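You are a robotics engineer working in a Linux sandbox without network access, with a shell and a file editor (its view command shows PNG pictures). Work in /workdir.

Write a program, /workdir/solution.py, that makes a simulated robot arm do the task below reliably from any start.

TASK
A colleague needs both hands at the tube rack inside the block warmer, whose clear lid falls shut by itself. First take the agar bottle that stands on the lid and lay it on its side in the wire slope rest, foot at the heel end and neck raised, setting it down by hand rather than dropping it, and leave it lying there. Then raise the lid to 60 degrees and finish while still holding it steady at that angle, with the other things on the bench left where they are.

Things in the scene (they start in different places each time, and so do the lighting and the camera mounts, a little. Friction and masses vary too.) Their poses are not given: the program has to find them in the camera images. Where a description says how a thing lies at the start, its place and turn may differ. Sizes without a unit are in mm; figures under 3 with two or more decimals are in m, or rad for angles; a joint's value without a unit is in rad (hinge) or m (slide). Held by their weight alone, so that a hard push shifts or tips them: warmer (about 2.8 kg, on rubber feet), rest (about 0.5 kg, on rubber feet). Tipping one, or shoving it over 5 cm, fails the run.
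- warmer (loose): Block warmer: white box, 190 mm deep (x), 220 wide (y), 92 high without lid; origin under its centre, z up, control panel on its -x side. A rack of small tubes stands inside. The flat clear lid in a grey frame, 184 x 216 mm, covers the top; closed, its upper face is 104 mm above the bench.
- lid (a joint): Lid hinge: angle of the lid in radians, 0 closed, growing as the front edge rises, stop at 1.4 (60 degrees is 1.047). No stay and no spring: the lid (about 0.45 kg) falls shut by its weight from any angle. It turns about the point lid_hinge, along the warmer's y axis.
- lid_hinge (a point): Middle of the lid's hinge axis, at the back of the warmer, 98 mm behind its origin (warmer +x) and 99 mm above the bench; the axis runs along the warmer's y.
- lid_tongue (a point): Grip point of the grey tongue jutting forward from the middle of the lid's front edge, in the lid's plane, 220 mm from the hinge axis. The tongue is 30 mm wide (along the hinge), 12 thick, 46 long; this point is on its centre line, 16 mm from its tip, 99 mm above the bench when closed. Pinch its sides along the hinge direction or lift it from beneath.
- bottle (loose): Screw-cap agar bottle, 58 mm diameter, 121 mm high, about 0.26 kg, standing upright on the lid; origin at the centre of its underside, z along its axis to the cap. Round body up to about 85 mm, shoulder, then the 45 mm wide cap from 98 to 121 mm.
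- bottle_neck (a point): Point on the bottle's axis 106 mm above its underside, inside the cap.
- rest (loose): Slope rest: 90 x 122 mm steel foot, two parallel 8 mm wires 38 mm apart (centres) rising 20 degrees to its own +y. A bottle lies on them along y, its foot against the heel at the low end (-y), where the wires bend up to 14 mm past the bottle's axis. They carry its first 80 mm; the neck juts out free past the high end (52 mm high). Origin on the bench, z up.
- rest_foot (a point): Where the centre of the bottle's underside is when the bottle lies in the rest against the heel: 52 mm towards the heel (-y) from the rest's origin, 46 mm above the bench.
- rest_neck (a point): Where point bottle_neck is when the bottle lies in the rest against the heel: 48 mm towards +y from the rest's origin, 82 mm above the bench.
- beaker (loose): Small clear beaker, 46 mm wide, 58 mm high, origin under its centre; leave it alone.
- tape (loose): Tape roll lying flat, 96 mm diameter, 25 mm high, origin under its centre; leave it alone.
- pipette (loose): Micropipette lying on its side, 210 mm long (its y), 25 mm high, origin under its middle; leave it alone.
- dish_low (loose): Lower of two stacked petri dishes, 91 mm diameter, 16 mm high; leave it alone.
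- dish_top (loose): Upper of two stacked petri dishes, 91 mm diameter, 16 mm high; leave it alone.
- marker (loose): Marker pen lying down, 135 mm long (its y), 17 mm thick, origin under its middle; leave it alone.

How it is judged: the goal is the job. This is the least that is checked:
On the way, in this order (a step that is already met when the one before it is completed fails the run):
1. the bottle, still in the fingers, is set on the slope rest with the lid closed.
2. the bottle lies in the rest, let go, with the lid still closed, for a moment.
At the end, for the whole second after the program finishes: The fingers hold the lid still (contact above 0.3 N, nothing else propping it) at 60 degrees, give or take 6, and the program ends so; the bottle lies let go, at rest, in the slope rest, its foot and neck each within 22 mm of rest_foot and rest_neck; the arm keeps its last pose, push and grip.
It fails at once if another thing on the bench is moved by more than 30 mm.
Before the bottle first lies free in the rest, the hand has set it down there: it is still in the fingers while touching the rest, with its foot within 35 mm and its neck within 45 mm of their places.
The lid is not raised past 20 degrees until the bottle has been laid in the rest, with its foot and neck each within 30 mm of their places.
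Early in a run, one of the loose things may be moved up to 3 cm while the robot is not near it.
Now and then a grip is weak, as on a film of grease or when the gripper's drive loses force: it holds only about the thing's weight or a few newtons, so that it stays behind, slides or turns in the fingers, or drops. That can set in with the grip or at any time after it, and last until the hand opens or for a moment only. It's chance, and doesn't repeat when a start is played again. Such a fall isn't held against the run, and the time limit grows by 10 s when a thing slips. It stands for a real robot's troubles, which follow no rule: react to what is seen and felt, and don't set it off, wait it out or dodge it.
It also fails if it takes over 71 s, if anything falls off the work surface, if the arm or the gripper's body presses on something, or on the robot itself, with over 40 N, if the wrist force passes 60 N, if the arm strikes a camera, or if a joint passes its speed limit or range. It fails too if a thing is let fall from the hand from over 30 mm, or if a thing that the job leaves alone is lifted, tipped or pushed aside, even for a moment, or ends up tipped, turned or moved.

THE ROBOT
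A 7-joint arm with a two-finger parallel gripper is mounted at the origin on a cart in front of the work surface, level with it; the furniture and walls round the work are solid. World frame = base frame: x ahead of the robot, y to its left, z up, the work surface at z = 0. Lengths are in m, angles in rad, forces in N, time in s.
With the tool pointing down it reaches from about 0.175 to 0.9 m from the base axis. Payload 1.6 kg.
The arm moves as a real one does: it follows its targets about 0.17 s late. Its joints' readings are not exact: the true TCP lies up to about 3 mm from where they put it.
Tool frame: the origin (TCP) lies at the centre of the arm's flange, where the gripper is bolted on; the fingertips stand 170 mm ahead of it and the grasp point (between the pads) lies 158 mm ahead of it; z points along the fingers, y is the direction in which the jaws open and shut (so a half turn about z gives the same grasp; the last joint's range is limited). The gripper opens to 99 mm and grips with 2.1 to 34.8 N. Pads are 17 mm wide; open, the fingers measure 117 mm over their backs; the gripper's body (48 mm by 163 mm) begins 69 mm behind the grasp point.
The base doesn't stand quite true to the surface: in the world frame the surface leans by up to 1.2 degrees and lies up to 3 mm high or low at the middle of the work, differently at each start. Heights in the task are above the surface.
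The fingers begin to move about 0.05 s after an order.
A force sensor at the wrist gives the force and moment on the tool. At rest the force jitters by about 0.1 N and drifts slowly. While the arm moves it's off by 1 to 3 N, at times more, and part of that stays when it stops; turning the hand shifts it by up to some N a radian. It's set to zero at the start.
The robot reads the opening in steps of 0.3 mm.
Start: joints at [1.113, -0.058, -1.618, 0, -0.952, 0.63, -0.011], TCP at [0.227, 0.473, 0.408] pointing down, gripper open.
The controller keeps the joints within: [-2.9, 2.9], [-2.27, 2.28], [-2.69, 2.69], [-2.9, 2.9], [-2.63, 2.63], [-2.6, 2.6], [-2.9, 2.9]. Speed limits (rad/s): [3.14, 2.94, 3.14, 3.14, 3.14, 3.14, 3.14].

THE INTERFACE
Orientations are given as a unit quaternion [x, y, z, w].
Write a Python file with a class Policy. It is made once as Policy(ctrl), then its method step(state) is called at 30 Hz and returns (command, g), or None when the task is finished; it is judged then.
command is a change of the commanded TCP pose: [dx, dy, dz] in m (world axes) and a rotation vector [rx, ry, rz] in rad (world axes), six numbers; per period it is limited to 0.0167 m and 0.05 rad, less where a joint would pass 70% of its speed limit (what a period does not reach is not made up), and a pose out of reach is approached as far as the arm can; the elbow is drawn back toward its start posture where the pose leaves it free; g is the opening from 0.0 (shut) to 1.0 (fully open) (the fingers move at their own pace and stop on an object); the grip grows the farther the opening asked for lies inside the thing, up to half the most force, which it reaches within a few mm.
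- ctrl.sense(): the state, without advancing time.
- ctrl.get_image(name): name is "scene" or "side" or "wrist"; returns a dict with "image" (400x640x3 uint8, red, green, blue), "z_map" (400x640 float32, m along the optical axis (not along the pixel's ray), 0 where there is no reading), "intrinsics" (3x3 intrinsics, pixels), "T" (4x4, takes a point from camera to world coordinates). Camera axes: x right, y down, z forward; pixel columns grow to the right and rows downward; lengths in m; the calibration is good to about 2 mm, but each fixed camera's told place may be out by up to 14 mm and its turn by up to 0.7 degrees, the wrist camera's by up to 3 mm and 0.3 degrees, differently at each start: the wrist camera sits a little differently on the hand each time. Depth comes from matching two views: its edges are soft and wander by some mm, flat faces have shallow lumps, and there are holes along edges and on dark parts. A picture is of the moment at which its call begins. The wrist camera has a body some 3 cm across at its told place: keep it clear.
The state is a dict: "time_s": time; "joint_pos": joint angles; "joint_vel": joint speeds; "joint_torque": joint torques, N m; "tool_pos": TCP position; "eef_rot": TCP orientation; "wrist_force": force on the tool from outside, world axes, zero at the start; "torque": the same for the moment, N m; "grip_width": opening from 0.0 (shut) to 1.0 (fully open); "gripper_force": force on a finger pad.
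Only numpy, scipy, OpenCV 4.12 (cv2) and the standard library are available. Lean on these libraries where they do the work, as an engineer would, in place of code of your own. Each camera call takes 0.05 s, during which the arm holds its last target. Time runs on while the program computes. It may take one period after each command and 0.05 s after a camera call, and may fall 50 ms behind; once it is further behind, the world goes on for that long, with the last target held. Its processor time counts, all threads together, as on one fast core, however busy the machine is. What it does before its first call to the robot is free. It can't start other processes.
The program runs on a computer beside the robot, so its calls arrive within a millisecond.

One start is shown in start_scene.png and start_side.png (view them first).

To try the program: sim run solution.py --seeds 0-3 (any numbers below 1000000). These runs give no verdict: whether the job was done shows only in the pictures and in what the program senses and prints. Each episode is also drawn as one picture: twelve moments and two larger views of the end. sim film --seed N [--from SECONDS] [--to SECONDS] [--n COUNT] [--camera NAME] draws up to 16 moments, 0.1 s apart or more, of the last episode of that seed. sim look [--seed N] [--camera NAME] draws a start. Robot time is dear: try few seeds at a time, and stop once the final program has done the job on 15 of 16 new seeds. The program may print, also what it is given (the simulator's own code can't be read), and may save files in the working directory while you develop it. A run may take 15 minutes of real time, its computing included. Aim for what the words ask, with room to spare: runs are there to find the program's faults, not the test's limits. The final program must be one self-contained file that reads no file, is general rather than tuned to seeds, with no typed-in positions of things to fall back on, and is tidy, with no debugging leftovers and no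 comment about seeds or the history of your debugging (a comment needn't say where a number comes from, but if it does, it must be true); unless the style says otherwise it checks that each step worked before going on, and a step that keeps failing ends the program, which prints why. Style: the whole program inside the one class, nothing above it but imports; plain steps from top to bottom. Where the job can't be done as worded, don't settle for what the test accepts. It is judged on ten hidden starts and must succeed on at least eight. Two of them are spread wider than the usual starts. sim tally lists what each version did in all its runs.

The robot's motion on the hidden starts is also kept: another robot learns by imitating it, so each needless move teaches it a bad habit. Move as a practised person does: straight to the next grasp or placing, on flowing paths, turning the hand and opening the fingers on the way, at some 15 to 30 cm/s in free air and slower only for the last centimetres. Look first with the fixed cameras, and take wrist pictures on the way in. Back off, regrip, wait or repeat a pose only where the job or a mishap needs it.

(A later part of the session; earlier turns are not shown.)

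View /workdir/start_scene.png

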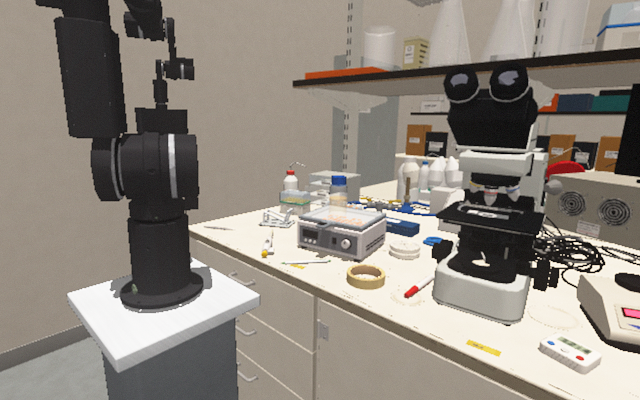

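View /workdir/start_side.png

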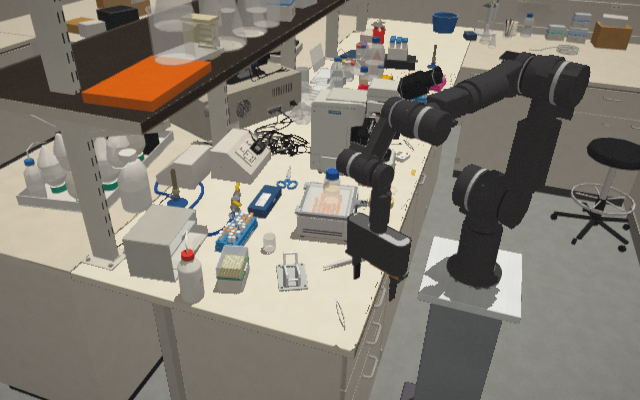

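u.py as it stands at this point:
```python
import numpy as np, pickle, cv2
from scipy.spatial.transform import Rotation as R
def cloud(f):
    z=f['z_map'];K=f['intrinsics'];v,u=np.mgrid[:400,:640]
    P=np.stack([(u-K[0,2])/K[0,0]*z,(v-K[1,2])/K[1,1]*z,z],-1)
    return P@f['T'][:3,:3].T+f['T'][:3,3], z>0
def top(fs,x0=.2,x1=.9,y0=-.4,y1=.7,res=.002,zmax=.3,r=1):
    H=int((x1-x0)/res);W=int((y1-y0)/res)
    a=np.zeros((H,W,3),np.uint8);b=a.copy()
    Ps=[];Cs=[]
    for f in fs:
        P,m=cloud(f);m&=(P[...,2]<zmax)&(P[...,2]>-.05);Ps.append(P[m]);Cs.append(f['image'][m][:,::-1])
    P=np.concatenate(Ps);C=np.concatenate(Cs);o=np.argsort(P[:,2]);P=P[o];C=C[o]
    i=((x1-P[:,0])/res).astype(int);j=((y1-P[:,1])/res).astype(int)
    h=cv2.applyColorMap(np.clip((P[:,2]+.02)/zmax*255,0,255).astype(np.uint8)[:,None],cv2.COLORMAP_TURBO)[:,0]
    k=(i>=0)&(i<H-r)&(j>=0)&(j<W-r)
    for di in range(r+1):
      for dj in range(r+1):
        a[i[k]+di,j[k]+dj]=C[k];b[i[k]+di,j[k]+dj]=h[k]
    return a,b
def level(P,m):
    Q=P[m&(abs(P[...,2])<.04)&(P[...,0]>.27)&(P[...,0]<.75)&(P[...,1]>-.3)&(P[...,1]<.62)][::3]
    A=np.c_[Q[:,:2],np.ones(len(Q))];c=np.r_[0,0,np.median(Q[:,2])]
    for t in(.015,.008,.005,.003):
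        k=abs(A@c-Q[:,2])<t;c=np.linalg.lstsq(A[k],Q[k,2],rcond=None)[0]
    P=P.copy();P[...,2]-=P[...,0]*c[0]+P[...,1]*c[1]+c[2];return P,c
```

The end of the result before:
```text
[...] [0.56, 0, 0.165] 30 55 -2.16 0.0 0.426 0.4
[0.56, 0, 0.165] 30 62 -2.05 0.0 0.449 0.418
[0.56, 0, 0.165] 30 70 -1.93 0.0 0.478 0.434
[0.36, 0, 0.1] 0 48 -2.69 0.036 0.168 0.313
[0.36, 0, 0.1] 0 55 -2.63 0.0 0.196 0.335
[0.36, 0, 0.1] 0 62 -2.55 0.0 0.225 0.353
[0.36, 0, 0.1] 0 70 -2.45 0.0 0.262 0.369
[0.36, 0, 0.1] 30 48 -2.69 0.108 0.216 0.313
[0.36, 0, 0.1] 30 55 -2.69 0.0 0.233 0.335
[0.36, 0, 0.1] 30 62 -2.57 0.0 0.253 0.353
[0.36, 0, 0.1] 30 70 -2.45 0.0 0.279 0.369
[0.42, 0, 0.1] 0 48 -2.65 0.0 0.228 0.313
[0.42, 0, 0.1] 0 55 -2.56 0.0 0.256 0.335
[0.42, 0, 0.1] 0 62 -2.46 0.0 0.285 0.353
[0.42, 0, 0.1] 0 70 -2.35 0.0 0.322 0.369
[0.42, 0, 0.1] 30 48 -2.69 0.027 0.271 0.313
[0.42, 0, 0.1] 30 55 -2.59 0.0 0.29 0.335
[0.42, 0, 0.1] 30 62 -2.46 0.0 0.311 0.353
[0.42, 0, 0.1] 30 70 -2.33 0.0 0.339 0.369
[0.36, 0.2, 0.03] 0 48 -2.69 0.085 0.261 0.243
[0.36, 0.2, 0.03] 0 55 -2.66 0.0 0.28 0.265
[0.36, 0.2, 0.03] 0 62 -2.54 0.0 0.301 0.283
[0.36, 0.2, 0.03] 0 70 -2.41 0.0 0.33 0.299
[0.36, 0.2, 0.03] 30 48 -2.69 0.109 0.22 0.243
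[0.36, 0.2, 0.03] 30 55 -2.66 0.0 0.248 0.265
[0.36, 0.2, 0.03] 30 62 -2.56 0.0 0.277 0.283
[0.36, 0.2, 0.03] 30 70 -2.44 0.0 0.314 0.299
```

```bash
cd /workdir; cat > solution.py <<'E'
import cv2
import numpy as np
from scipy.interpolate import BSpline
from scipy.optimize import least_squares
from scipy.spatial.transform import Rotation


class Policy:
    """Lays the agar bottle in the slope rest, then holds the warmer's lid at 60 degrees.

    The job is the generator run(), which yields one command per period.
    A hand pose is [x, y, z, heading, pitch]: the grasp point, the bearing the fingers point to
    and their angle below the horizontal. The jaws always close horizontally.
    The warmer and the rest are kept as 4x4 frames, the bottle as (foot, axis).
    """

    DT = 1 / 30
    UP = np.array([0.0, 0.0, 1.0])
    TRIES = 4

    GRASP_DEPTH = 0.158
    JAW_SPAN = 0.099
    FAST, SLOW, ACCEL = 0.27, 0.05, 0.7
    TURN_RADIUS = 0.22              # a radian of turn counts as this much path
    BUMP_FORCE = 25.0

    BOTTLE_RADIUS, BOTTLE_HEIGHT = 0.029, 0.121
    BOTTLE_PROFILE = ([0.085, 0.098], [0.029, 0.0225])      # heights and radii of the shoulder
    BOTTLE_GRIP = 0.060             # height of the grip above the foot

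    SLOPE = np.radians(20)
    REST_FOOT = np.array([0.0, -0.052, 0.046])
    REST_AXIS = np.array([0.0, np.cos(SLOPE), np.sin(SLOPE)])
    # Centre lines of the rest's wires on its +x side: slope, heel, heel bar, leg, leg bar.
    REST_WIRES = np.array([[[19, -46.5, 19.3], [19, 32.4, 48]], [[19, -46.5, 19.3], [19, -60.5, 57.8]],
                           [[0, -60.5, 57.8], [19, -60.5, 57.8]], [[19, 32.4, 8], [19, 32.4, 48]],
                           [[0, 32.4, 29], [19, 32.4, 29]]]) / 1000

    LID_TOP = 0.104
    LID_HALF = np.array([0.092, 0.108])
    TONGUE_CENTRE, TONGUE_HALF = np.array([-0.115, 0.0]), np.array([0.023, 0.015])
    HINGE = np.array([0.098, 0.0, 0.099])
    TONGUE_REACH = 0.220
    LID_GOAL = np.radians(60)

    class Abort(Exception):
        """A step keeps failing, or going on is not safe."""

    def __init__(self, ctrl):
        self.ctrl = ctrl
        self.state = ctrl.sense()
        self.pose = self.hand_pose()        # the commanded pose
        self.opening = 1.0
        self.speed = 0.0
        self.warmer = self.rest = self.bottle = None
        self.held = None                    # the bottle in the hand's frame
        self.script = self.run()

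    def step(self, state):
        self.state = state
        try:
            return next(self.script, None)
        except self.Abort as why:
            print("Stopped:", why)
            return None

    # ------------------------------------------------------------------ the job

    def run(self):
        self.survey()

        for _ in range(self.TRIES):
            if (yield from self.pick_bottle()) and (yield from self.lay_bottle()):
                break
            yield from self.find_bottle_again()
        else:
            raise self.Abort("the bottle could not be laid in the rest")

        for _ in range(self.TRIES):
            if (yield from self.pinch_tongue()) and (yield from self.raise_lid()):
                break
        else:
            raise self.Abort("the lid could not be held at 60 degrees")
        print("Done: the bottle lies in the rest and the lid is held open.")

    def survey(self):
        """Finds the warmer, the rest and the bottle with the fixed cameras."""
        for camera in ("side", "scene", "side"):
            view = self.look(camera)
            if self.warmer is None:
                self.warmer = self.search_warmer(view)
            if self.rest is None:
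                self.rest = self.search_rest(view)
            if self.bottle is None and self.warmer is not None:
                self.bottle = self.search_bottle(view, self.at(self.warmer, [0, 0, 0.21]), 0.15)
            missing = [name for name in ("warmer", "rest", "bottle") if getattr(self, name) is None]
            if not missing:
                return
        raise self.Abort("not found: " + ", ".join(missing))

    def pick_bottle(self):
        """Reaches for the bottle, refining its place on the way in, and grips its body."""
        foot, axis = self.bottle
        start = self.pose.copy()
        standing = axis[2] > 0.8
        bearing = np.arctan2(foot[1], foot[0])
        neck_away = abs(self.wrap(np.arctan2(axis[1], axis[0]) - bearing)) < np.radians(140)
        seen = []

        def path():
            foot, axis = self.bottle
            if standing:
                # The hand comes in tilted, so that it ends near upright once the bottle is tipped.
                aim = [bearing + 0.2 * self.wrap(self.rest_heading() - bearing), np.radians(50)]
            else:
                heading = np.arctan2(axis[1], axis[0]) + (0 if neck_away else np.pi)
                aim = [bearing + self.wrap(heading - bearing), np.radians(97 if neck_away else 83)]
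            grip = np.r_[foot + self.BOTTLE_GRIP * axis, aim]
            way_in = self.backed(grip, 0.14)
            way_in[2] = max(way_in[2], 0.19)
            return [start, way_in, self.backed(grip, 0.04), grip]

        def refine():
            view = self.look("wrist")
            self.track_warmer(view)
            found = self.search_bottle(view, self.cap(self.bottle), 0.08)
            if found is not None:
                self.bottle = found
                seen.append(True)
            self.track_rest(view)

        self.opening = 1.0
        yield from self.move(path, cues=[(0.22, refine), (0.10, refine)], slow_end=0.012)
        if not seen:
            yield from self.back_off()
            return False
        yield from self.wait(0.1)
        if await_ := (yield from self.close_on(2 * self.BOTTLE_RADIUS)):
            self.held = self.into_hand(self.bottle)
        else:
            yield from self.back_off()
        return await_

    def lay_bottle(self):
        """Carries the bottle to the rest, sets it down, lets go and checks how it lies."""
        start = self.pose.copy()
        clear = max(start[2] + 0.05, self.LID_TOP + 0.11)
        lost = []

        def path():
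            seat = self.seat_pose()
            over = np.r_[seat[:2], clear, seat[3:]]
            lift = self.raised(start, clear - start[2])
            return [start, lift, (lift + over) / 2 + [0, 0, 0.01, 0, 0], over,
                    self.raised(seat, 0.05), self.raised(seat, -0.006)]

        def watch():
            view = self.look("wrist")
            self.track_rest(view)
            if not self.track_held(view):
                lost.append(True)

        touched = self.touch_detector(0.016)
        yield from self.move(path, cues=[(-0.04, watch), (0.28, watch), (0.17, watch), (0.07, watch)],
                             slow_end=0.016, slow=0.02,
                             until=lambda: lost or not self.gripping(2 * self.BOTTLE_RADIUS) or touched())
        if lost or not self.gripping(2 * self.BOTTLE_RADIUS):
            yield from self.back_off()
            return False
        yield from self.ease_off()
        yield from self.release(2 * self.BOTTLE_RADIUS + 0.024)
        return True

    def find_bottle_again(self):
        raise self.Abort("lost")
        yield

    def pinch_tongue(self):
        """Goes to the lid's tongue, refining its place on the way in, and pinches its sides."""
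        start = self.pose.copy()

        def path():
            grip = self.lid_pose(0.0)
            away = self.backed(start, 0.13)
            return [start, away, self.backed(grip, 0.11), self.backed(grip, 0.03), grip]

        def check():
            view = self.look("wrist")
            self.bottle = self.search_bottle(view, self.at(self.rest, self.REST_FOOT + 0.11 * self.REST_AXIS), 0.08)
            print("rest error", self.rest_error())

        def refine():
            self.track_warmer(self.look("wrist"))

        yield from self.move(path, cues=[(-0.07, check), (0.15, refine), (0.07, refine)], slow_end=0.01)
        yield from self.wait(0.1)
        return (yield from self.close_on(2 * self.TONGUE_HALF[1]))

    def raise_lid(self):
        """Swings the tongue along its arc and checks the lid's angle."""
        arc = [self.lid_pose(angle) for angle in np.linspace(0, self.LID_GOAL, 13)]
        yield from self.move(lambda: arc, fast=0.18, until=lambda: not self.gripping(2 * self.TONGUE_HALF[1]))
        yield from self.wait(0.4)
        print("lid", np.degrees(self.lid_angle(self.look("wrist"))))
        return self.gripping(2 * self.TONGUE_HALF[1])

    # ------------------------------------------------------------------ poses

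    def rest_heading(self):
        return np.arctan2(self.rest[1, 1], self.rest[0, 1])

    def rest_error(self):
        """How far the bottle's foot and neck are from their places in the rest."""
        foot, axis = self.bottle
        return [self.rest[:3, :3].T @ (foot + h * axis - self.at(self.rest, self.REST_FOOT + h * self.REST_AXIS))
                for h in (0.0, 0.106)]

    def seat_pose(self):
        """The hand pose that puts the held bottle on the wires, just short of the heel."""
        return self.placing_pose(self.at(self.rest, self.REST_FOOT + 0.003 * self.REST_AXIS),
                                 self.rest[:3, :3] @ self.REST_AXIS, self.rest_heading())

    def placing_pose(self, foot, axis, heading):
        """The hand pose, along heading or against it, that gives the held bottle this foot and axis."""
        held_foot, held_axis = self.held
        bearing = np.arctan2(foot[1], foot[0])
        heading += np.pi if held_axis[0] > 0 else 0.0
        rise = np.arctan2(axis[2], axis[:2] @ [np.cos(heading), np.sin(heading)])
        pitch = np.pi / 2 + self.wrap(np.arctan2(-held_axis[0], held_axis[2]) - rise - np.pi / 2)
        aim = [bearing + self.wrap(heading - bearing), pitch]
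        return np.r_[foot - self.rotation(aim) @ held_foot, aim]

    def lid_pose(self, angle):
        """The hand pose that holds the tongue at this lid angle; the tongue pivots a little in the pads."""
        tongue = self.HINGE + self.TONGUE_REACH * np.array([-np.cos(angle), 0, np.sin(angle)])
        heading = np.arctan2(self.warmer[1, 0], self.warmer[0, 0])
        pose = np.r_[self.at(self.warmer, tongue), heading, np.radians(64) + 0.6 * angle]
        return self.backed(pose, -0.002)

    def hand_pose(self):
        """The measured hand pose."""
        turn = Rotation.from_quat(self.state["eef_rot"]).as_matrix()
        point = self.state["tool_pos"] + self.GRASP_DEPTH * turn[:, 2]
        bearing = np.arctan2(point[1], point[0])
        heading = bearing + self.wrap(np.arctan2(-turn[0, 1], turn[1, 1]) - bearing)
        return np.r_[point, heading, np.arctan2(-turn[2, 2], -turn[2, 0])]

    def into_hand(self, bottle):
        """The bottle in the hand's frame; the pads centre it between the jaws."""
        pose = self.hand_pose()
        turn = self.rotation(pose)
        foot, axis = turn.T @ (bottle[0] - pose[:3]) * [1, 0, 1], turn.T @ bottle[1] * [1, 0, 1]
        return foot, axis / np.linalg.norm(axis)

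    def backed(self, pose, distance):
        return pose - np.r_[distance * self.rotation(pose)[:, 2], 0, 0]

    @staticmethod
    def raised(pose, height):
        return pose + [0, 0, height, 0, 0]

    @staticmethod
    def rotation(pose):
        return Rotation.from_euler("ZY", [pose[-2], np.pi / 2 + pose[-1]]).as_matrix()

    @staticmethod
    def wrap(angle):
        return (angle + np.pi) % (2 * np.pi) - np.pi

    @staticmethod
    def at(frame, points):
        return np.asarray(points) @ frame[:3, :3].T + frame[:3, 3]

    @staticmethod
    def cap(bottle):
        return bottle[0] + 0.11 * bottle[1]

    # ------------------------------------------------------------------ motion

    def send(self, pose):
        """The command that takes the hand from the commanded pose to this one."""
        old, new = self.rotation(self.pose), self.rotation(pose)
        shift = pose[:3] - self.pose[:3] - self.GRASP_DEPTH * (new - old)[:, 2]
        turn = Rotation.from_matrix(new @ old.T).as_rotvec()
        self.pose = pose
        return np.r_[shift, turn], self.opening

    def wait(self, seconds):
        for _ in range(round(seconds / self.DT)):
            yield self.send(self.pose)

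    def move(self, path, cues=(), until=None, fast=FAST, slow=SLOW, slow_end=0.0):
        """Follows the spline over the corners path(), which may shift as things are seen better.

        Each cue (distance, action) is run once, that far before the end, or if negative, that far
        after the start. Returns True if until() cut the move short.
        """
        corners = np.array(path())
        degree = min(2, len(corners) - 1)
        knots = np.r_[[0] * degree, np.linspace(0, 1, len(corners) - degree + 1), [1] * degree]
        grid = np.linspace(0, 1, 200)
        cues, u, speed = list(cues), 0.0, 0.0
        while True:
            shift = np.array(path()) - corners
            corners += np.clip(0.3 * shift, -0.004, 0.004) * [1, 1, 1, 0, 0] \
                + np.clip(0.3 * shift, -0.012, 0.012) * [0, 0, 0, 1, 1]
            spline = BSpline(knots, corners, degree)
            steps = np.diff(spline(grid), axis=0)
            lengths = np.maximum(np.linalg.norm(steps[:, :3], axis=1),
                                 self.TURN_RADIUS * np.linalg.norm(steps[:, 3:], axis=1))
            along = np.r_[0, np.cumsum(lengths + 1e-9)]
            done = np.interp(u, grid, along)
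            self.to_go = along[-1] - done
            if self.to_go < 1e-4 and np.abs(shift[-1]).max() < 1e-3:
                return False
            if until is not None and until():
                return True
            if np.linalg.norm(self.state["wrist_force"]) > self.BUMP_FORCE:
                raise self.Abort("the hand ran into something")
            speed = min(fast, speed + self.ACCEL * self.DT, np.sqrt(self.ACCEL * self.to_go) + 0.003,
                        np.sqrt(slow ** 2 + self.ACCEL * max(self.to_go - slow_end, 0)))
            u = np.interp(done + speed * self.DT, along, grid)
            yield self.send(spline(u))
            if cues and (self.to_go < cues[0][0] or 0 < -cues[0][0] < done):
                cues.pop(0)[1]()

    def touch_detector(self, zone):
        """A test for the bottle meeting its support within this distance of a move's end."""
        forces = []

        def touched():
            if self.to_go < zone:
                forces.append(self.state["wrist_force"][2])
            return len(forces) > 4 and forces[-1] - np.median(forces[:4]) > 2.0
        return touched

    def ease_off(self):
        """Draws the target back to where the hand is, so that it stops pressing."""
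        yield self.send((self.pose + self.hand_pose()) / 2)
        yield from self.wait(0.15)

    def width(self):
        return self.state["grip_width"] * self.JAW_SPAN

    def gripping(self, width):
        return abs(self.width() - width) < 0.005

    def close_on(self, width):
        """Shuts the fingers until they stop; True if they hold something this wide."""
        self.opening = max(0.0, width - 0.02) / self.JAW_SPAN
        widths = []
        for _ in range(45):
            yield self.send(self.pose)
            widths.append(self.width())
            if len(widths) > 5 and widths[-4] - widths[-1] < 0.0004:
                break
        return self.gripping(width)

    def release(self, width):
        self.opening = width / self.JAW_SPAN
        for _ in range(30):
            yield self.send(self.pose)
            if self.width() > width - 0.012:
                break

    def back_off(self):
        yield from self.release(self.JAW_SPAN)
        start = self.pose.copy()
        yield from self.move(lambda: [start, self.backed(start, 0.12)])

    # ------------------------------------------------------------------ seeing

    def look(self, camera):
        """Takes a picture. Its points are given in a frame levelled on the bench seen in it."""
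        shot = self.ctrl.get_image(camera)
        depth, k, pose = shot["z_map"], shot["intrinsics"], shot["T"]
        rows, cols = np.indices(depth.shape, dtype=np.float32)
        local = np.dstack([(cols - k[0, 2]) / k[0, 0] * depth, (rows - k[1, 2]) / k[1, 1] * depth, depth])
        local = local.astype(np.float32)
        valid = depth > 0

        sample = self.at(pose, local[::5, ::5][valid[::5, ::5]])
        sample = sample[np.all(np.abs(sample - [0.52, 0.15, 0]) < [0.25, 0.48, 0.05], axis=1)]
        bench = np.eye(4)
        if len(sample) > 100:
            terms = np.c_[sample[:, :2] - [0.52, 0.15], np.ones(len(sample))]
            plane = np.array([0, 0, np.percentile(sample[:, 2], 35)])
            for band in (0.015, 0.008, 0.005, 0.003):
                near = np.abs(terms @ plane - sample[:, 2]) < band
                plane = np.linalg.lstsq(terms[near], sample[near, 2], rcond=None)[0]
            bench[:3, :3] = Rotation.from_rotvec([plane[1], -plane[0], 0]).as_matrix()
            bench[:3, 3] = [0.52, 0.15, plane[2]] - bench[:3, :3] @ [0.52, 0.15, 0]
        eye = np.linalg.inv(bench) @ pose
        points = cv2.transform(local, eye[:3])

        # Pixels that trail off behind a nearer neighbour belong to a soft edge, not to a surface.
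        nearest = cv2.erode(np.where(valid, depth, np.float32(9)), np.ones((3, 3), np.uint8))
        solid = valid & (depth - nearest < 0.012 * depth)
        if camera == "wrist":
            hand = self.hand_pose()
            to_hand = self.rotation(hand).T @ np.c_[pose[:3, :3], pose[:3, 3] - hand[:3]]
            x, y, z = cv2.split(cv2.transform(local, to_hand))
            fingers = (np.abs(x) < 0.03) & (z < 0.02) & (np.abs(y) > self.width() / 2 - 0.005)
            solid &= ~(fingers | (z < -0.066))
        hsv = cv2.cvtColor(shot["image"], cv2.COLOR_RGB2HSV)
        blue = cv2.inRange(hsv, (103, 125, 25), (116, 255, 255)) > 0
        # A fixed camera's plane shows its own error more than the bench's lean, so it is not kept.
        return {"points": points, "valid": valid, "solid": solid, "blue": blue & solid, "eye": eye[:3, 3],
                "bench": bench if camera == "wrist" else np.eye(4)}

    @staticmethod
    def frame_in(view, place):
        """The world frame of a thing standing at (x, y, yaw) in a view."""
        frame = np.eye(4)
        frame[:3, :3] = Rotation.from_euler("z", place[2]).as_matrix()
        frame[:2, 3] = place[:2]
        return view["bench"] @ frame

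    @staticmethod
    def place_in(view, frame):
        local = np.linalg.inv(view["bench"]) @ frame
        return np.array([local[0, 3], local[1, 3], np.arctan2(local[1, 0], local[0, 0])])

    @staticmethod
    def relative(points, place):
        """Points seen from a thing standing at (x, y, yaw)."""
        c, s = np.cos(place[2]), np.sin(place[2])
        x, y = points[:, 0] - place[0], points[:, 1] - place[1]
        return np.column_stack([c * x + s * y, c * y - s * x, points[:, 2]])

    @staticmethod
    def thinned(points, count):
        return points[::len(points) // count + 1]

    def match(self, view, probes, centre, reach, yaws):
        """Slides a pattern over the bench; returns the best (x, y, yaw) and its score.

        probes is a list of (xy points, lowest z, highest z, weight): each point scores its share of
        the weight if something is seen near it between these heights.
        """
        cell, margin = 0.004, 40
        size = (2 * np.asarray(reach) / cell).astype(int) + 1
        corner = np.asarray(centre) - reach
        points = view["points"][view["solid"] & (view["points"][..., 2] > 0.012)]
        cells = np.rint((points[:, :2] - corner) / cell).astype(int) + margin
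        inside = np.all((cells >= 0) & (cells < size + 2 * margin), axis=1)
        cells, heights = cells[inside], points[inside, 2]
        layers = []
        for xy, low, high, weight in probes:
            layer = np.zeros(size + 2 * margin, np.float32)
            layer[tuple(cells[(heights > low) & (heights < high)].T)] = weight / len(xy) * np.sign(weight)
            layers.append(np.sign(weight) * cv2.blur(cv2.dilate(layer, np.ones((3, 3), np.uint8)), (3, 3)))
        best = (None, -np.inf)
        for yaw in yaws:
            turn = np.array([[np.cos(yaw), np.sin(yaw)], [-np.sin(yaw), np.cos(yaw)]])
            score = np.zeros(size, np.float32)
            for (xy, *_), layer in zip(probes, layers):
                for i, j in np.rint(np.asarray(xy) @ turn / cell).astype(int) + margin:
                    score += layer[i:i + size[0], j:j + size[1]]
            peak = np.unravel_index(score.argmax(), score.shape)
            if score[peak] > best[1]:
                best = (np.r_[corner + cell * np.array(peak), yaw], score[peak])
        return best

    def lid_outline(self, points):
        """Signed distance from the outline of the closed lid with its tongue, in the warmer's frame."""
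        return np.minimum((np.abs(points[:, :2]) - self.LID_HALF).max(axis=1),
                          (np.abs(points[:, :2] - self.TONGUE_CENTRE) - self.TONGUE_HALF).max(axis=1))

    def search_warmer(self, view):
        grid = np.mgrid[-0.144:0.13:0.012, -0.132:0.14:0.024].reshape(2, -1).T
        distance = self.lid_outline(grid)
        probes = [(grid[(distance < -0.005) & (distance > -0.04)], 0.088, 0.118, 1.0),
                  (grid[(distance > 0.012) & (distance < 0.03)], 0.088, 0.118, -1.0)]
        place, score = self.match(view, probes, [0.53, 0.05], [0.2, 0.35], np.radians(np.arange(-55, 56, 5)))
        return self.frame_in(view, place) if score > 0.45 else None

    def track_warmer(self, view):
        """Fits the closed lid's outline to the edge seen in a wrist picture; True if it fits."""
        points = view["points"][::2, ::2]
        height = np.where(view["valid"][::2, ::2], points[..., 2], np.inf) - self.LID_TOP
        on = np.abs(height) < 0.004
        edge = on & (cv2.dilate((height < -0.004).astype(np.uint8), np.ones((3, 3), np.uint8)) > 0)
        # The edge lies half a pixel outside the last pixels on the lid.
        edge, inset = points[edge], 0.0005
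        place = self.place_in(view, self.warmer)
        for band in (0.05, 0.012, 0.005):
            near = self.thinned(edge[np.abs(self.lid_outline(self.relative(edge, place))) < band], 400)
            if len(near) < 60:
                return False
            fit = least_squares(lambda p: self.lid_outline(self.relative(near, p)) + inset, place,
                                loss="soft_l1", f_scale=band / 6, x_scale=[1, 1, 8], max_nfev=12)
            place = fit.x
        local = self.relative(near, place)
        front = np.sum(local[:, 0] < 0.004 - self.LID_HALF[0])
        sides = np.sum((np.abs(local[:, 1]) > self.LID_HALF[1] - 0.004) | (local[:, 0] < -0.1))
        if front < 20 or sides < 20 or np.median(np.abs(fit.fun)) > 0.002:
            return False
        self.warmer = self.frame_in(view, place)
        return True

    def lid_angle(self, view):
        """The angle of the raised lid's upper face about the hinge, or None if it is not seen."""
        points = self.at(np.linalg.inv(self.warmer) @ view["bench"], view["points"][::3, ::3][view["solid"][::3, ::3]])
        out, side, up = ((points - self.HINGE) * [-1, 1, 1]).T
        radius = np.hypot(out, up)
        face = (np.abs(side) < 0.09) & (radius > 0.1) & (radius < 0.18) & (up > -0.005)
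        if face.sum() < 200:
            return None
        return np.median(np.arctan2(up[face], out[face]) - (self.LID_TOP - self.HINGE[2]) / radius[face])

    def rest_probes(self):
        probes = []
        for (a, b), count in zip(self.REST_WIRES[:3], (6, 3, 1)):
            for x, y, z in np.linspace(b, a, count, endpoint=False):
                probes.append(([[x, y], [-x, y]], z - 0.008, z + 0.009, 0.1))
        free = [[0, y] for y in (-0.025, -0.005, 0.01, 0.052)] \
            + [[x, y] for x in (-0.04, 0.04) for y in (-0.05, -0.01, 0.03)]
        return probes + [(free, 0.026, 0.09, -1.0)]

    def search_rest(self, view):
        place, score = self.match(view, self.rest_probes(), [0.5, 0.15], [0.2, 0.48],
                                  np.radians(np.arange(-180, 180, 8)))
        return self.frame_in(view, place) if score > 0.45 else None

    def wire_distance(self, points):
        """Distance from the surface of the rest's wires, in the rest's frame."""
        start, run = self.REST_WIRES[:, 0], self.REST_WIRES[:, 1] - self.REST_WIRES[:, 0]
        offset = np.c_[np.abs(points[:, 0]), points[:, 1:]][:, None] - start
        share = np.clip((offset * run).sum(axis=2) / (run * run).sum(axis=1), 0, 1)
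        return np.linalg.norm(offset - share[..., None] * run, axis=2).min(axis=1) - 0.004

    def track_rest(self, view):
        """Fits the rest's wires to a wrist picture, near where it was; True if enough of it is seen."""
        place = self.place_in(view, self.rest)
        place, score = self.match(view, self.rest_probes(), place[:2], [0.06, 0.06],
                                  place[2] + np.radians(np.arange(-15, 16, 5)))
        if score < 0.6:
            return False
        height = view["points"][..., 2]
        points = view["points"][view["solid"] & (height > 0.014) & (height < 0.068)]
        points = self.thinned(points[np.linalg.norm(points[:, :2] - place[:2], axis=1) < 0.08], 600)
        near = points[self.wire_distance(self.relative(points, place)) < 0.008]
        place = least_squares(lambda p: self.wire_distance(self.relative(near, p)), place,
                              loss="cauchy", f_scale=0.0015, x_scale=[1, 1, 20], max_nfev=15).x
        self.rest = self.frame_in(view, place)
        return True

    def bottle_distance(self, points, cap, axes):
        """Signed distance of points from bottles with this cap centre, one column for each axis."""
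        offset = points - cap
        along = offset @ np.atleast_2d(axes).T
        radius = np.sqrt(np.maximum((offset ** 2).sum(axis=1)[:, None] - along ** 2, 0))
        height = along + 0.11
        return np.maximum(radius - np.interp(height, *self.BOTTLE_PROFILE),
                          np.maximum(-height, height - self.BOTTLE_HEIGHT))

    def search_bottle(self, view, around, reach):
        """The bottle whose blue cap is within reach of a point, in any posture, or None."""
        around = self.at(np.linalg.inv(view["bench"]), around)
        count, labels, stats, _ = cv2.connectedComponentsWithStats(view["blue"].astype(np.uint8))
        blue, labels = view["points"][view["blue"]], labels[view["blue"]]
        caps = []
        for label in np.flatnonzero(stats[1:, cv2.CC_STAT_AREA] >= 15) + 1:
            blob = blue[labels == label]
            middle = blob.mean(axis=0)
            if np.linalg.norm(middle - around) < reach and blob.std(axis=0).max() < 0.018:
                ray = middle - view["eye"]
                caps.append(middle + 0.012 * ray / np.linalg.norm(ray))
        fits = [self.fit_bottle(view, cap) for cap in caps]
        score, foot, axis = max(fits, key=lambda fit: fit[0], default=(0, None, None))
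        return (self.at(view["bench"], foot), view["bench"][:3, :3] @ axis) if score > 0.5 else None

    def fit_bottle(self, view, cap):
        """Fits the bottle's shape, starting from a guess of its cap; returns (score, foot, axis)."""
        distance = np.linalg.norm(cap - view["eye"])
        stride = 1 if distance > 0.6 else 3
        points = view["points"][::stride, ::stride][view["solid"][::stride, ::stride]]
        points = points[(points[:, 2] > 0.01) & (((points - cap) ** 2).sum(axis=1) < 0.125 ** 2)]
        local = self.relative(points, self.place_in(view, self.warmer))
        points = points[(self.lid_outline(local) > 0.012) | (local[:, 2] > self.LID_TOP + 0.008)]
        points = self.thinned(points, 500)
        if len(points) < 40:
            return 0.0, None, None

        rise, bearing = np.radians(np.mgrid[-20:91:10, 0:360:10].reshape(2, -1))
        axes = np.c_[np.cos(rise) * np.cos(bearing), np.cos(rise) * np.sin(bearing), np.sin(rise)]
        axis = axes[np.minimum(np.abs(self.bottle_distance(points, cap, axes)), 0.012).sum(axis=0).argmin()]
        across = np.linalg.svd(axis[None])[2][1:]

        def unpack(x):
            tilted = axis + x[3:] @ across
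            return x[:3], tilted / np.linalg.norm(tilted)

        x = np.r_[cap, 0, 0]
        noise = 0.001 + 0.002 * distance
        for band in (0.014, 3 * noise):
            near = points[np.abs(self.bottle_distance(points, *unpack(x))[:, 0]) < band]
            if len(near) < 30:
                return 0.0, None, None
            x = least_squares(lambda x: self.bottle_distance(near, *unpack(x))[:, 0], x, loss="soft_l1",
                              f_scale=noise, x_scale=[1, 1, 1, 15, 15], max_nfev=12).x
        cap, axis = unpack(x)
        foot = cap - 0.11 * axis
        gap = self.bottle_distance(points, cap, axis)[:, 0]
        fitting = np.abs(gap) < 2 * noise
        body = fitting & ((points - foot) @ axis < 0.095)
        score = fitting.sum() / max(np.sum(gap < 0.012), 1) if body.sum() > 0.1 * fitting.sum() else 0.0
        return score, foot, axis

    def track_held(self, view):
        """Measures how the bottle sits in the fingers; False if it is not there."""
        found = self.search_bottle(view, self.hand_pose()[:3], 0.12)
        if found is None:
            return False
        self.held = self.into_hand(found)
        return True
E
cat > off.py <<'E'
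from u import *
import time,sys
from solution import Policy
np.set_printoptions(precision=4,suppress=True,linewidth=170)
class C:
    def __init__(s,d,st):s.d=d;s.st=st
    def sense(s):return s.st
    def get_image(s,n):return s.d[n]
class P(Policy):
    def match(s,*a):
        t=time.process_time();r=super().match(*a);print('   match',r,round(time.process_time()-t,3));return r
    def fit_bottle(s,*a):
        t=time.process_time();r=super().fit_bottle(*a);print('   bottle',r,round(time.process_time()-t,3));return r
pl=lambda f:np.r_[f[:3,3],np.degrees(np.arctan2(f[1,0],f[0,0]))]
if __name__=='__main__':
  for k in range(6):
    d=pickle.load(open(f'd/start{k}.pkl','rb'));p=P(C(d,d['st']),);print(k)
    t=time.process_time();p.survey();print(time.process_time()-t)
    v=p.look('scene');p.search_warmer(v);p.search_rest(v);p.search_bottle(v,np.array([.5,.1,0]),.5)
  log,im=pickle.load(open('d/mv0.pkl','rb'));c=C(im[0],log[0][0]);p=P(c);p.survey();print(pl(p.warmer),pl(p.rest))
  for f in im[1:]:
    c.d=f;p.state=f['st'];T=[time.process_time()];v=p.look('wrist');T.append(time.process_time());a=p.track_warmer(v);T.append(time.process_time());b=p.track_rest(v);T.append(time.process_time());o=p.search_bottle(v,p.cap(p.bottle),.08);T.append(time.process_time())
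    print(a,pl(p.warmer),b,pl(p.rest),np.diff(T))
E
OMP_NUM_THREADS=1 python3 off.py
```

```text
0
Traceback (most recent call last):
  File "/workdir/off.py", line 18, in <module>
    t=time.process_time();p.survey();print(time.process_time()-t)
                          ~~~~~~~~^^
  File "/workdir/solution.py", line 91, in survey
    self.warmer = self.search_warmer(view)
                  ~~~~~~~~~~~~~~~~~~^^^^^^
  File "/workdir/solution.py", line 475, in search_warmer
    place, score = self.match(view, probes, [0.53, 0.05], [0.2, 0.35], np.radians(np.arange(-55, 56, 5)))
                   ~~~~~~~~~~^^^^^^^^^^^^^^^^^^^^^^^^^^^^^^^^^^^^^^^^^^^^^^^^^^^^^^^^^^^^^^^^^^^^^^^^^^^^
  File "/workdir/off.py", line 11, in match
    t=time.process_time();r=super().match(*a);print('   match',r,round(time.process_time()-t,3));return r
                            ~~~~~~~~~~~~~^^^^
  File "/workdir/solution.py", line 459, in match
    score += layer[i:i + size[0], j:j + size[1]]
ValueError: operands could not be broadcast together with shapes (101,175) (0,175) (101,175)
```

```bash
cd /workdir; python3 - <<'E'
s=open('solution.py').read()
s=s.replace("        cell, margin = 0.004, 40\n","        cell = 0.004\n        margin = int(max(np.linalg.norm(xy, axis=1).max() for xy, *_ in probes) / cell) + 2\n")
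open('solution.py','w').write(s)
E
OMP_NUM_THREADS=1 python3 off.py
```

```text
0
   match (array([ 0.554 , -0.064 , -0.1745]), np.float32(0.89759326)) 0.048
   match (array([ 0.54  ,  0.326 , -0.2094]), np.float32(0.85555565)) 0.031
   bottle (np.float64(0.9830508474576272), array([ 0.5561, -0.095 ,  0.1002]), array([0.1   , 0.0361, 0.9943])) 0.019
0.11473135300000004
   match (array([ 0.542 , -0.08  , -0.1745]), np.float32(0.6969284)) 0.049
   match (array([ 0.54  ,  0.35  , -0.0698]), np.float32(0.5555556)) 0.032
   bottle (np.float64(1.0), array([ 0.5626, -0.0805,  0.1033]), array([ 0.0125, -0.0128,  0.9998])) 0.015
   bottle (np.float64(0.8140703517587939), array([ 0.7804, -0.1522,  0.0144]), array([-0.0679, -0.9809, -0.1822])) 0.015
1
   match (array([ 0.574 , -0.016 , -0.4363]), np.float32(0.83259374)) 0.051
   match (array([0.476 , 0.29  , 0.0698]), np.float32(0.7277778)) 0.032
   bottle (np.float64(0.9879807692307693), array([0.6127, 0.0169, 0.0986]), array([ 0.0348, -0.0014,  0.9994])) 0.014
0.10599605000000001
   match (array([ 0.538 , -0.032 , -0.4363]), np.float32(0.6534859)) 0.05
   match (array([ 0.484, -0.09 , -1.885]), np.float32(0.5333334)) 0.033
   bottle (np.float64(0.9974747474747475), array([0.5864, 0.0091, 0.0996]), array([0.0216, 0.0036, 0.9998])) 0.016
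2
   match (array([ 0.61  , -0.008 ,  0.0873]), np.float32(0.89307654)) 0.047
   match (array([0.496 , 0.218 , 0.0698]), np.float32(0.78888893)) 0.031
   bottle (np.float64(0.9882903981264637), array([ 0.5843, -0.0104,  0.0992]), array([ 0.0133, -0.0427,  0.999 ])) 0.018
0.10339275299999995
   match (array([ 0.602, -0.044,  0.   ]), np.float32(0.5649584)) 0.05
   match (array([ 0.5   ,  0.214 , -0.0698]), np.float32(0.55555564)) 0.033
   bottle (np.float64(0.9976525821596244), array([ 0.5841, -0.0294,  0.0994]), array([ 0.0163, -0.0103,  0.9998])) 0.015
   bottle (np.float64(0.8571428571428571), array([ 0.7755, -0.1738,  0.0149]), array([-0.0134, -0.9741, -0.2255])) 0.017
3
   match (array([ 0.59  , -0.052 , -0.2618]), np.float32(0.8975522)) 0.049
   match (array([ 0.46  ,  0.258 , -0.2094]), np.float32(0.6444445)) 0.03
   bottle (np.float64(0.98989898989899), array([ 0.5849, -0.0925,  0.098 ]), array([-0.0306, -0.0217,  0.9993])) 0.013
0.10037179100000004
   match (array([ 0.582 , -0.084 , -0.2618]), np.float32(0.71097124)) 0.049
   match (array([ 0.476 ,  0.274 , -0.0698]), np.float32(0.66666675)) 0.032
   bottle (np.float64(1.0), array([ 0.5969, -0.0899,  0.1027]), array([ 0.0147, -0.0146,  0.9998])) 0.013
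4
   match (array([ 0.558 , -0.112 ,  0.0873]), np.float32(0.7987596)) 0.047
   match (array([ 0.512 ,  0.354 , -0.2094]), np.float32(0.6722223)) 0.03
   bottle (np.float64(0.9922680412371134), array([ 0.5895, -0.1334,  0.1024]), array([0.0245, 0.0066, 0.9997])) 0.013
0.09841220500000003
   match (array([ 0.542, -0.14 ,  0.   ]), np.float32(0.7494865)) 0.049
   match (array([ 0.52  , -0.226 , -1.6057]), np.float32(0.54444456)) 0.032
   bottle (np.float64(0.9920634920634921), array([ 0.5908, -0.1309,  0.0992]), array([-0.0133,  0.0155,  0.9998])) 0.013
5
   match (array([ 0.574 , -0.02  ,  0.0873]), np.float32(0.7756421)) 0.047
   match (array([ 0.592 ,  0.094 , -1.6057]), np.float32(0.6333334)) 0.03
   bottle (np.float64(0.9955056179775281), array([0.5996, 0.0168, 0.0968]), array([ 0.0521, -0.0787,  0.9955])) 0.015
0.101847083
   match (array([ 0.55 , -0.044,  0.   ]), np.float32(0.755194)) 0.049
   match (array([ 0.524 , -0.118 , -1.6057]), np.float32(0.60000014)) 0.032
   bottle (np.float64(1.0), array([0.5898, 0.017 , 0.1029]), array([-0.0409,  0.0202,  0.999 ])) 0.015
   bottle (np.float64(0.9396325459317585), array([ 0.7674, -0.0903,  0.0085]), array([ 0.0337, -0.995 ,  0.0939])) 0.016
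   bottle (np.float64(0.8387096774193549), array([ 0.7722, -0.1648,  0.0287]), array([ 0.0395, -0.8387, -0.5431])) 0.015
   match (array([ 0.61 , -0.012,  0.   ]), np.float32(0.90666777)) 0.047
   match (array([0.492 , 0.222 , 0.0698]), np.float32(0.80000013)) 0.032
   bottle (np.float64(0.9862700228832952), array([ 0.5837, -0.011 ,  0.0996]), array([ 0.0283, -0.02  ,  0.9994])) 0.015
[ 0.61  -0.012  0.     0.   ] [0.492 0.222 0.    4.   ]
   match (array([0.492 , 0.2219, 0.0698]), np.float32(1.0000001)) 0.003
False [ 0.61  -0.012  0.     0.   ] True [0.4942 0.2253 0.0051 2.8988] [0.0061 0.0004 0.0194 0.0011]
   match (array([0.4942, 0.2093, 0.0506]), np.float32(1.0000001)) 0.005
   bottle (np.float64(1.0), array([ 0.5858, -0.0164,  0.1042]), array([ 0.0083, -0.0035,  1.    ])) 0.007
True [ 0.6109 -0.011   0.0017  0.6759] True [0.4956 0.208  0.0047 2.4248] [0.0061 0.008  0.0159 0.0103]
   match (array([0.4916, 0.2081, 0.1296]), np.float32(0.64444447)) 0.006
   bottle (np.float64(1.0), array([ 0.5855, -0.0167,  0.1044]), array([ 0.0076, -0.0011,  1.    ])) 0.006
True [ 0.6103 -0.0109  0.0018  1.2557] True [0.4951 0.2068 0.0044 1.8704] [0.0058 0.0068 0.0202 0.0094]
   match (array([0.4951, 0.2028, 0.1199]), np.float32(0.31111118)) 0.006
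   bottle (np.float64(1.0), array([ 0.5872, -0.0185,  0.1047]), array([-0.0001, -0.003 ,  1.    ])) 0.008
False [ 0.6103 -0.0109  0.0018  1.2557] False [0.4951 0.2068 0.0044 1.8704] [0.0053 0.0065 0.0062 0.0107]
   match (array([0.4991, 0.2068, 0.0327]), np.float32(0.98888904)) 0.004
False [ 0.6103 -0.0109  0.0018  1.2557] True [ 0.497   0.2102  0.0062 -0.0639] [0.0064 0.0005 0.0201 0.0014]
   match (array([0.497 , 0.2142, 0.0861]), np.float32(0.9055557)) 0.003
False [ 0.6103 -0.0109  0.0018  1.2557] True [0.4952 0.2135 0.0069 3.8063] [0.007  0.0005 0.0177 0.0018]
   match (array([0.4912, 0.2135, 0.0664]), np.float32(0.9055557)) 0.005
True [ 0.6094 -0.01    0.0013  0.8923] True [0.4942 0.2093 0.0045 2.5083] [0.0061 0.0073 0.0187 0.002 ]
   match (array([0.4902, 0.2133, 0.0438]), np.float32(0.88333344)) 0.006
   bottle (np.float64(1.0), array([ 0.5849, -0.0156,  0.1021]), array([0.0021, 0.0018, 1.    ])) 0.009
   bottle (np.float64(1.0), array([ 0.5849, -0.0156,  0.1021]), array([0.0021, 0.0018, 1.    ])) 0.009
   bottle (np.float64(1.0), array([ 0.5849, -0.0156,  0.1021]), array([0.0021, 0.0018, 1.    ])) 0.01
True [ 0.6091 -0.0094  0.0008  1.1159] True [0.4942 0.208  0.0034 2.1099] [0.0059 0.0058 0.0231 0.0303]
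   match (array([0.4982, 0.2119, 0.0368]), np.float32(0.92777795)) 0.005
   bottle (np.float64(1.0), array([ 0.5851, -0.0149,  0.1044]), array([ 0.0042, -0.0077,  1.    ])) 0.006
   bottle (np.float64(0.7102473498233216), array([ 0.6315, -0.0765,  0.1829]), array([-0.5967,  0.7742,  0.211 ])) 0.009
True [ 0.6133 -0.0089  0.0032  1.0498] True [0.4956 0.2089 0.0072 2.7238] [0.006  0.0069 0.0168 0.0176]
```

```bash
cd /workdir; python3 - <<'E'
s=open('solution.py').read()
s=s.replace("""        return probes + [(free, 0.026, 0.09, -1.0)]""","""        above = [[x, y] for x in (-0.019, 0.019) for y in (-0.06, -0.03, 0.0, 0.03)]
        return probes + [(free, 0.026, 0.09, -1.0), (above, 0.072, 0.11, -1.0)]""")
s=s.replace("""        points = view["points"][::stride, ::stride][view["solid"][::stride, ::stride]]
        points = points[(points[:, 2] > 0.01) & (((points - cap) ** 2).sum(axis=1) < 0.125 ** 2)]
        local = self.relative(points, self.place_in(view, self.warmer))
        points = points[(self.lid_outline(local) > 0.012) | (local[:, 2] > self.LID_TOP + 0.008)]
        points = self.thinned(points, 500)
""","""        points, blue = (view[key][::stride, ::stride][view["solid"][::stride, ::stride]] for key in ("points", "blue"))
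        keep = np.flatnonzero((points[:, 2] > 0.01) & (((points - cap) ** 2).sum(axis=1) < 0.125 ** 2))
        local = self.relative(points[keep], self.place_in(view, self.warmer))
        keep = self.thinned(keep[(self.lid_outline(local) > 0.012) | (local[:, 2] > self.LID_TOP + 0.008)], 600)
        points, blue = points[keep], blue[keep]
""")
s=s.replace("""        body = fitting & ((points - foot) @ axis < 0.095)
        score = fitting.sum() / max(np.sum(gap < 0.012), 1) if body.sum() > 0.1 * fitting.sum() else 0.0
        return score, foot, axis
""","""        height = (points - foot) @ axis
        body, top = fitting & (height < 0.09), fitting & (height > 0.1)
        if body.sum() < 10 or top.sum() < 10 or blue[body].mean() > 0.15 or blue[top].mean() < 0.3:
            return 0.0, None, None
        return fitting.sum() / np.sum(gap < 0.012), foot, axis
""")
open('solution.py','w').write(s)
E
cat > devtail.py <<'E'

import pickle as _pk, os as _os
np.set_printoptions(precision=4,suppress=True,linewidth=170)
_Base=Policy
class _Ctl:
    def __init__(s,c,o):s.c=c;s.o=o
    def sense(s):return s.c.sense()
    def get_image(s,n):
        f=s.c.get_image(n);s.o.ims.append((n,f,s.o.state,getattr(s.o,'warmer',None),getattr(s.o,'rest',None)));return f
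class Policy(_Base):
    def __init__(s,c):
        s.ims=[];s.log=[];s.id=_os.urandom(2).hex();print('id',s.id);super().__init__(_Ctl(c,s))
    def step(s,st):
        try:r=super().step(st)
        except Exception:
            import traceback;print(traceback.format_exc());r=None
        s.log.append((st,s.pose.copy(),s.opening,s.hand_pose()))
        if r is None or st['time_s']>69:_pk.dump((s.log,s.ims),open(f'/workdir/d/run_{s.id}.pkl','wb'))
        return r
    def say(s,*a):print('%.2f'%s.state['time_s'],*a)
_pl=lambda f:None if f is None else np.r_[f[:2,3]*1000,np.degrees(np.arctan2(f[1,0],f[0,0]))].round(1)
def _w(name,fmt):
    def f(s,*a,**k):
        r=getattr(_Base,name)(s,*a,**k);s.say(name,*fmt(s,r));return r
    setattr(Policy,name,f)
def _g(name):
    def f(s,*a,**k):
        r=yield from getattr(_Base,name)(s,*a,**k);s.say('==',name,r,'w%.1f'%(s.width()*1e3),'gf%.1f'%s.state['gripper_force'],s.state['wrist_force'].round(1));return r
    if hasattr(_Base,name):setattr(Policy,name,f)
_w('survey',lambda s,r:(_pl(s.warmer),_pl(s.rest),s.bottle[0]))
_w('track_rest',lambda s,r:(r,_pl(s.rest)))
_w('track_warmer',lambda s,r:(r,_pl(s.warmer)))
_w('search_bottle',lambda s,r:(None if r is None else np.r_[r],))
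_w('into_hand',lambda s,r:((r[0]+.06*r[1])[::2]*1000,'%.1f'%np.degrees(np.arctan2(-r[1][0],r[1][2]))))
_w('lid_angle',lambda s,r:(r and round(np.degrees(r),1),))
_w('rest_error',lambda s,r:((np.array(r).ravel()*1000).round(1),))
for _n in('pick_bottle','lay_bottle','pinch_tongue','raise_lid','find_bottle_again','stand_bottle','ease_off'):_g(_n)
E
OMP_NUM_THREADS=1 python3 off.py | head -42; cat solution.py devtail.py > dev.py; sim run dev.py --seeds 0-1
```

```text
0
   match (array([ 0.554 , -0.064 , -0.1745]), np.float32(0.89759326)) 0.049
   match (array([ 0.54  ,  0.326 , -0.2094]), np.float32(0.85555565)) 0.039
   bottle (np.float64(0.9830508474576272), array([ 0.5561, -0.095 ,  0.1002]), array([0.1   , 0.0361, 0.9943])) 0.018
0.122315697
   match (array([ 0.542 , -0.08  , -0.1745]), np.float32(0.6969284)) 0.05
   match (array([ 0.54  ,  0.35  , -0.0698]), np.float32(0.5555556)) 0.039
   bottle (np.float64(1.0), array([ 0.5626, -0.0805,  0.1033]), array([ 0.0125, -0.0128,  0.9998])) 0.015
   bottle (0.0, None, None) 0.015
1
   match (array([ 0.574 , -0.016 , -0.4363]), np.float32(0.83259374)) 0.046
   match (array([0.476 , 0.29  , 0.0698]), np.float32(0.7277778)) 0.036
   bottle (np.float64(0.9879807692307693), array([0.6127, 0.0169, 0.0986]), array([ 0.0348, -0.0014,  0.9994])) 0.014
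0.10583796000000001
   match (array([ 0.538 , -0.032 , -0.4363]), np.float32(0.6534859)) 0.047
   match (array([0.456 , 0.302 , 0.0698]), np.float32(0.5111112)) 0.039
   bottle (np.float64(0.9974747474747475), array([0.5864, 0.0091, 0.0996]), array([0.0216, 0.0036, 0.9998])) 0.017
2
   match (array([ 0.61  , -0.008 ,  0.0873]), np.float32(0.89307654)) 0.049
   match (array([0.496 , 0.218 , 0.0698]), np.float32(0.78888893)) 0.036
   bottle (np.float64(0.9882903981264637), array([ 0.5843, -0.0104,  0.0992]), array([ 0.0133, -0.0427,  0.999 ])) 0.017
0.11204040199999998
   match (array([ 0.602, -0.044,  0.   ]), np.float32(0.5649584)) 0.048
   match (array([ 0.5   ,  0.214 , -0.0698]), np.float32(0.55555564)) 0.038
   bottle (np.float64(0.9976525821596244), array([ 0.5841, -0.0294,  0.0994]), array([ 0.0163, -0.0103,  0.9998])) 0.015
   bottle (0.0, None, None) 0.015
3
   match (array([ 0.59  , -0.052 , -0.2618]), np.float32(0.8975522)) 0.047
   match (array([ 0.46  ,  0.258 , -0.2094]), np.float32(0.6444445)) 0.036
   bottle (np.float64(0.98989898989899), array([ 0.5849, -0.0925,  0.098 ]), array([-0.0306, -0.0217,  0.9993])) 0.013
0.10628178999999993
   match (array([ 0.582 , -0.084 , -0.2618]), np.float32(0.71097124)) 0.049
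   match (array([ 0.476 ,  0.274 , -0.0698]), np.float32(0.66666675)) 0.039
   bottle (np.float64(1.0), array([ 0.5964, -0.09  ,  0.1047]), array([ 0.0217, -0.0124,  0.9997])) 0.018
4
   match (array([ 0.558 , -0.112 ,  0.0873]), np.float32(0.7987596)) 0.048
   match (array([ 0.512 ,  0.354 , -0.2094]), np.float32(0.6722223)) 0.035
   bottle (np.float64(0.9922680412371134), array([ 0.5895, -0.1334,  0.1024]), array([0.0245, 0.0066, 0.9997])) 0.013
0.1040098009999999
   match (array([ 0.542, -0.14 ,  0.   ]), np.float32(0.7494865)) 0.047
   match (array([0.7   , 0.166 , 1.4661]), np.float32(0.37222224)) 0.037
   bottle (np.float64(0.996031746031746), array([ 0.5904, -0.1312,  0.0994]), array([-0.0089,  0.0218,  0.9997])) 0.015
seed 0: ran (14.03 s, 0.08 s of it while the program computed)
  peaks (forces smoothed over 0.04 s; joint_speed as a share of its limit): {'wrist_N': 7.67, 'joint_speed': 0.3}
  printed:
    id c153
    0.00 search_bottle [ 0.5835 -0.0153  0.1     0.0493  0.0298  0.9983]
    0.00 survey [610.  -4.   0.] [492. 218.   4.] [ 0.5835 -0.0153  0.1   ]
    2.10 track_warmer True [611.  -12.2   0.7]
    2.10 search_bottle [ 0.5862 -0.0183  0.1066  0.0097 -0.0145  0.9998]
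    2.10 track_rest True [492.9 224.1   2.4]
    2.58 track_warmer True [610.6 -14.1   0.9]
    2.58 search_bottle [ 0.5862 -0.0188  0.1066  0.0012 -0.0163  0.9999]
    2.58 track_rest True [492.2 223.1   2.3]
    3.87 into_hand [0.9013 0.6925] 140.1
    3.87 == pick_bottle True w55.9 gf17.4 [ 1.9 -2.3  2.9]
    4.23 track_rest True [497.9 206.7   2.2]
    4.23 search_bottle [ 0.5814 -0.0144  0.1233  0.0331 -0.0109  0.9994]
    4.23 into_hand [0.6725 0.7516] 139.7
    5.08 track_rest True [496.5 206.6   2.4]
    5.08 search_bottle [0.5212 0.0739 0.1764 0.3371 0.4874 0.8055]
    5.08 into_hand [0.629  0.7882] 139.6
    5.53 track_rest True [497.2 207.1   2.2]
    5.53 search_bottle [0.5041 0.1201 0.1859 0.1957 0.793  0.5769]
    5.53 into_hand [0.4606 0.8449] 140.0
    5.98 track_rest True [497.4 209.8   2.3]
    5.98 search_bottle [ 0.4987  0.1594  0.138  -0.0095  0.9318  0.3629]
    5.98 into_hand [0.5392 0.758 ] 139.8
    7.33 == ease_off None w55.9 gf17.4 [-3.3 -1.9  4.5]
    7.50 == lay_bottle True w75.2 gf0.0 [-2.3 -1.1 -2.2]
    8.00 search_bottle [ 0.4996  0.1555  0.05   -0.0315  0.9342  0.3554]
    8.00 rest_error [-0.4 -1.9 -1.8 -0.1 -2.  -1.5]
    rest error [array([-0.0004, -0.0019, -0.0018]), array([-0.0001, -0.002 , -0.0015])]
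    9.18 track_warmer True [611.1 -11.6   1. ]
    9.57 track_warmer True [609.9 -10.3   1. ]
    10.72 == pinch_tongue True w29.8 gf17.4 [ 2.7 -3.7  3.6]
    12.68 lid_angle 59.5
    lid 59.47193576155821
    12.68 == raise_lid True w29.8 gf17.4 [ 2.8 -6.8 -3.2]
    Done: the bottle lies in the rest and the lid is held open.
seed 1: ran (14.23 s, 0.08 s of it while the program computed)
  peaks (forces smoothed over 0.04 s; joint_speed as a share of its limit): {'wrist_N': 9.65, 'joint_speed': 0.32}
  printed:
    id 625c
    0.00 search_bottle [ 0.5802 -0.0903  0.1004 -0.0211 -0.0228  0.9995]
    0.00 survey [586. -56. -15.] [464. 262. -12.] [ 0.5802 -0.0903  0.1004]
    2.30 track_warmer True [591.  -61.3 -15.1]
    2.30 search_bottle [ 0.591  -0.0897  0.103   0.0169  0.0011  0.9999]
    2.30 track_rest True [462.4 266.3  -6.4]
    2.78 track_warmer True [591.5 -62.7 -14.9]
    2.78 search_bottle [ 0.5907 -0.0901  0.1028  0.0189  0.0068  0.9998]
    2.78 track_rest True [485.3 256.1  -6.4]
    4.07 into_hand [1.1488 0.8687] 138.7
    4.07 == pick_bottle True w56.7 gf17.4 [-4.1 -0.4 -1.7]
    4.43 track_rest False [485.3 256.1  -6.4]
    4.43 search_bottle [ 0.587  -0.0814  0.1194  0.0328  0.0068  0.9994]
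    4.43 into_hand [0.5775 1.0026] 139.2
    5.32 track_rest True [484.9 255.1  -6.6]
    5.32 search_bottle [0.5109 0.0746 0.1752 0.3956 0.4705 0.7888]
    5.32 into_hand [0.5714 0.9846] 139.1
    5.77 track_rest True [485.2 254.8  -6.7]
    5.77 search_bottle [0.4885 0.1519 0.1851 0.2785 0.7901 0.5461]
    5.77 into_hand [0.5148 0.9909] 139.1
    6.22 track_rest False [485.2 254.8  -6.7]
    6.22 search_bottle [0.4788 0.2087 0.1332 0.1035 0.9296 0.3536]
    6.22 into_hand [0.4667 1.0113] 139.4
    7.47 == ease_off None w56.7 gf17.4 [3.4 0.3 5.5]
    7.63 == lay_bottle True w75.8 gf0.0 [0.8 2.6 0.5]
    8.13 search_bottle [0.4816 0.2034 0.0458 0.1037 0.934  0.3418]
    8.13 rest_error [ 1.5  0.4 -0.8  0.1  0.3 -0.6]
    rest error [array([ 0.0015,  0.0004, -0.0008]), array([ 0.0001,  0.0003, -0.0006])]
    9.42 track_warmer True [591.5 -60.2 -14.6]
    9.77 track_warmer True [591.6 -59.8 -14.6]
    10.92 == pinch_tongue True w29.8 gf17.4 [-7.6 -0.9  2.2]
    12.88 lid_angle 59.3
    lid 59.25834226402706
    12.88 == raise_lid True w29.8 gf17.4 [-7.2 -4.2  0.1]
    Done: the bottle lies in the rest and the lid is held open.
seed 0 drawn, picture: /workdir/pics/film_9_0.png
seed 1 drawn, picture: /workdir/pics/film_9_1.png
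2 run
```

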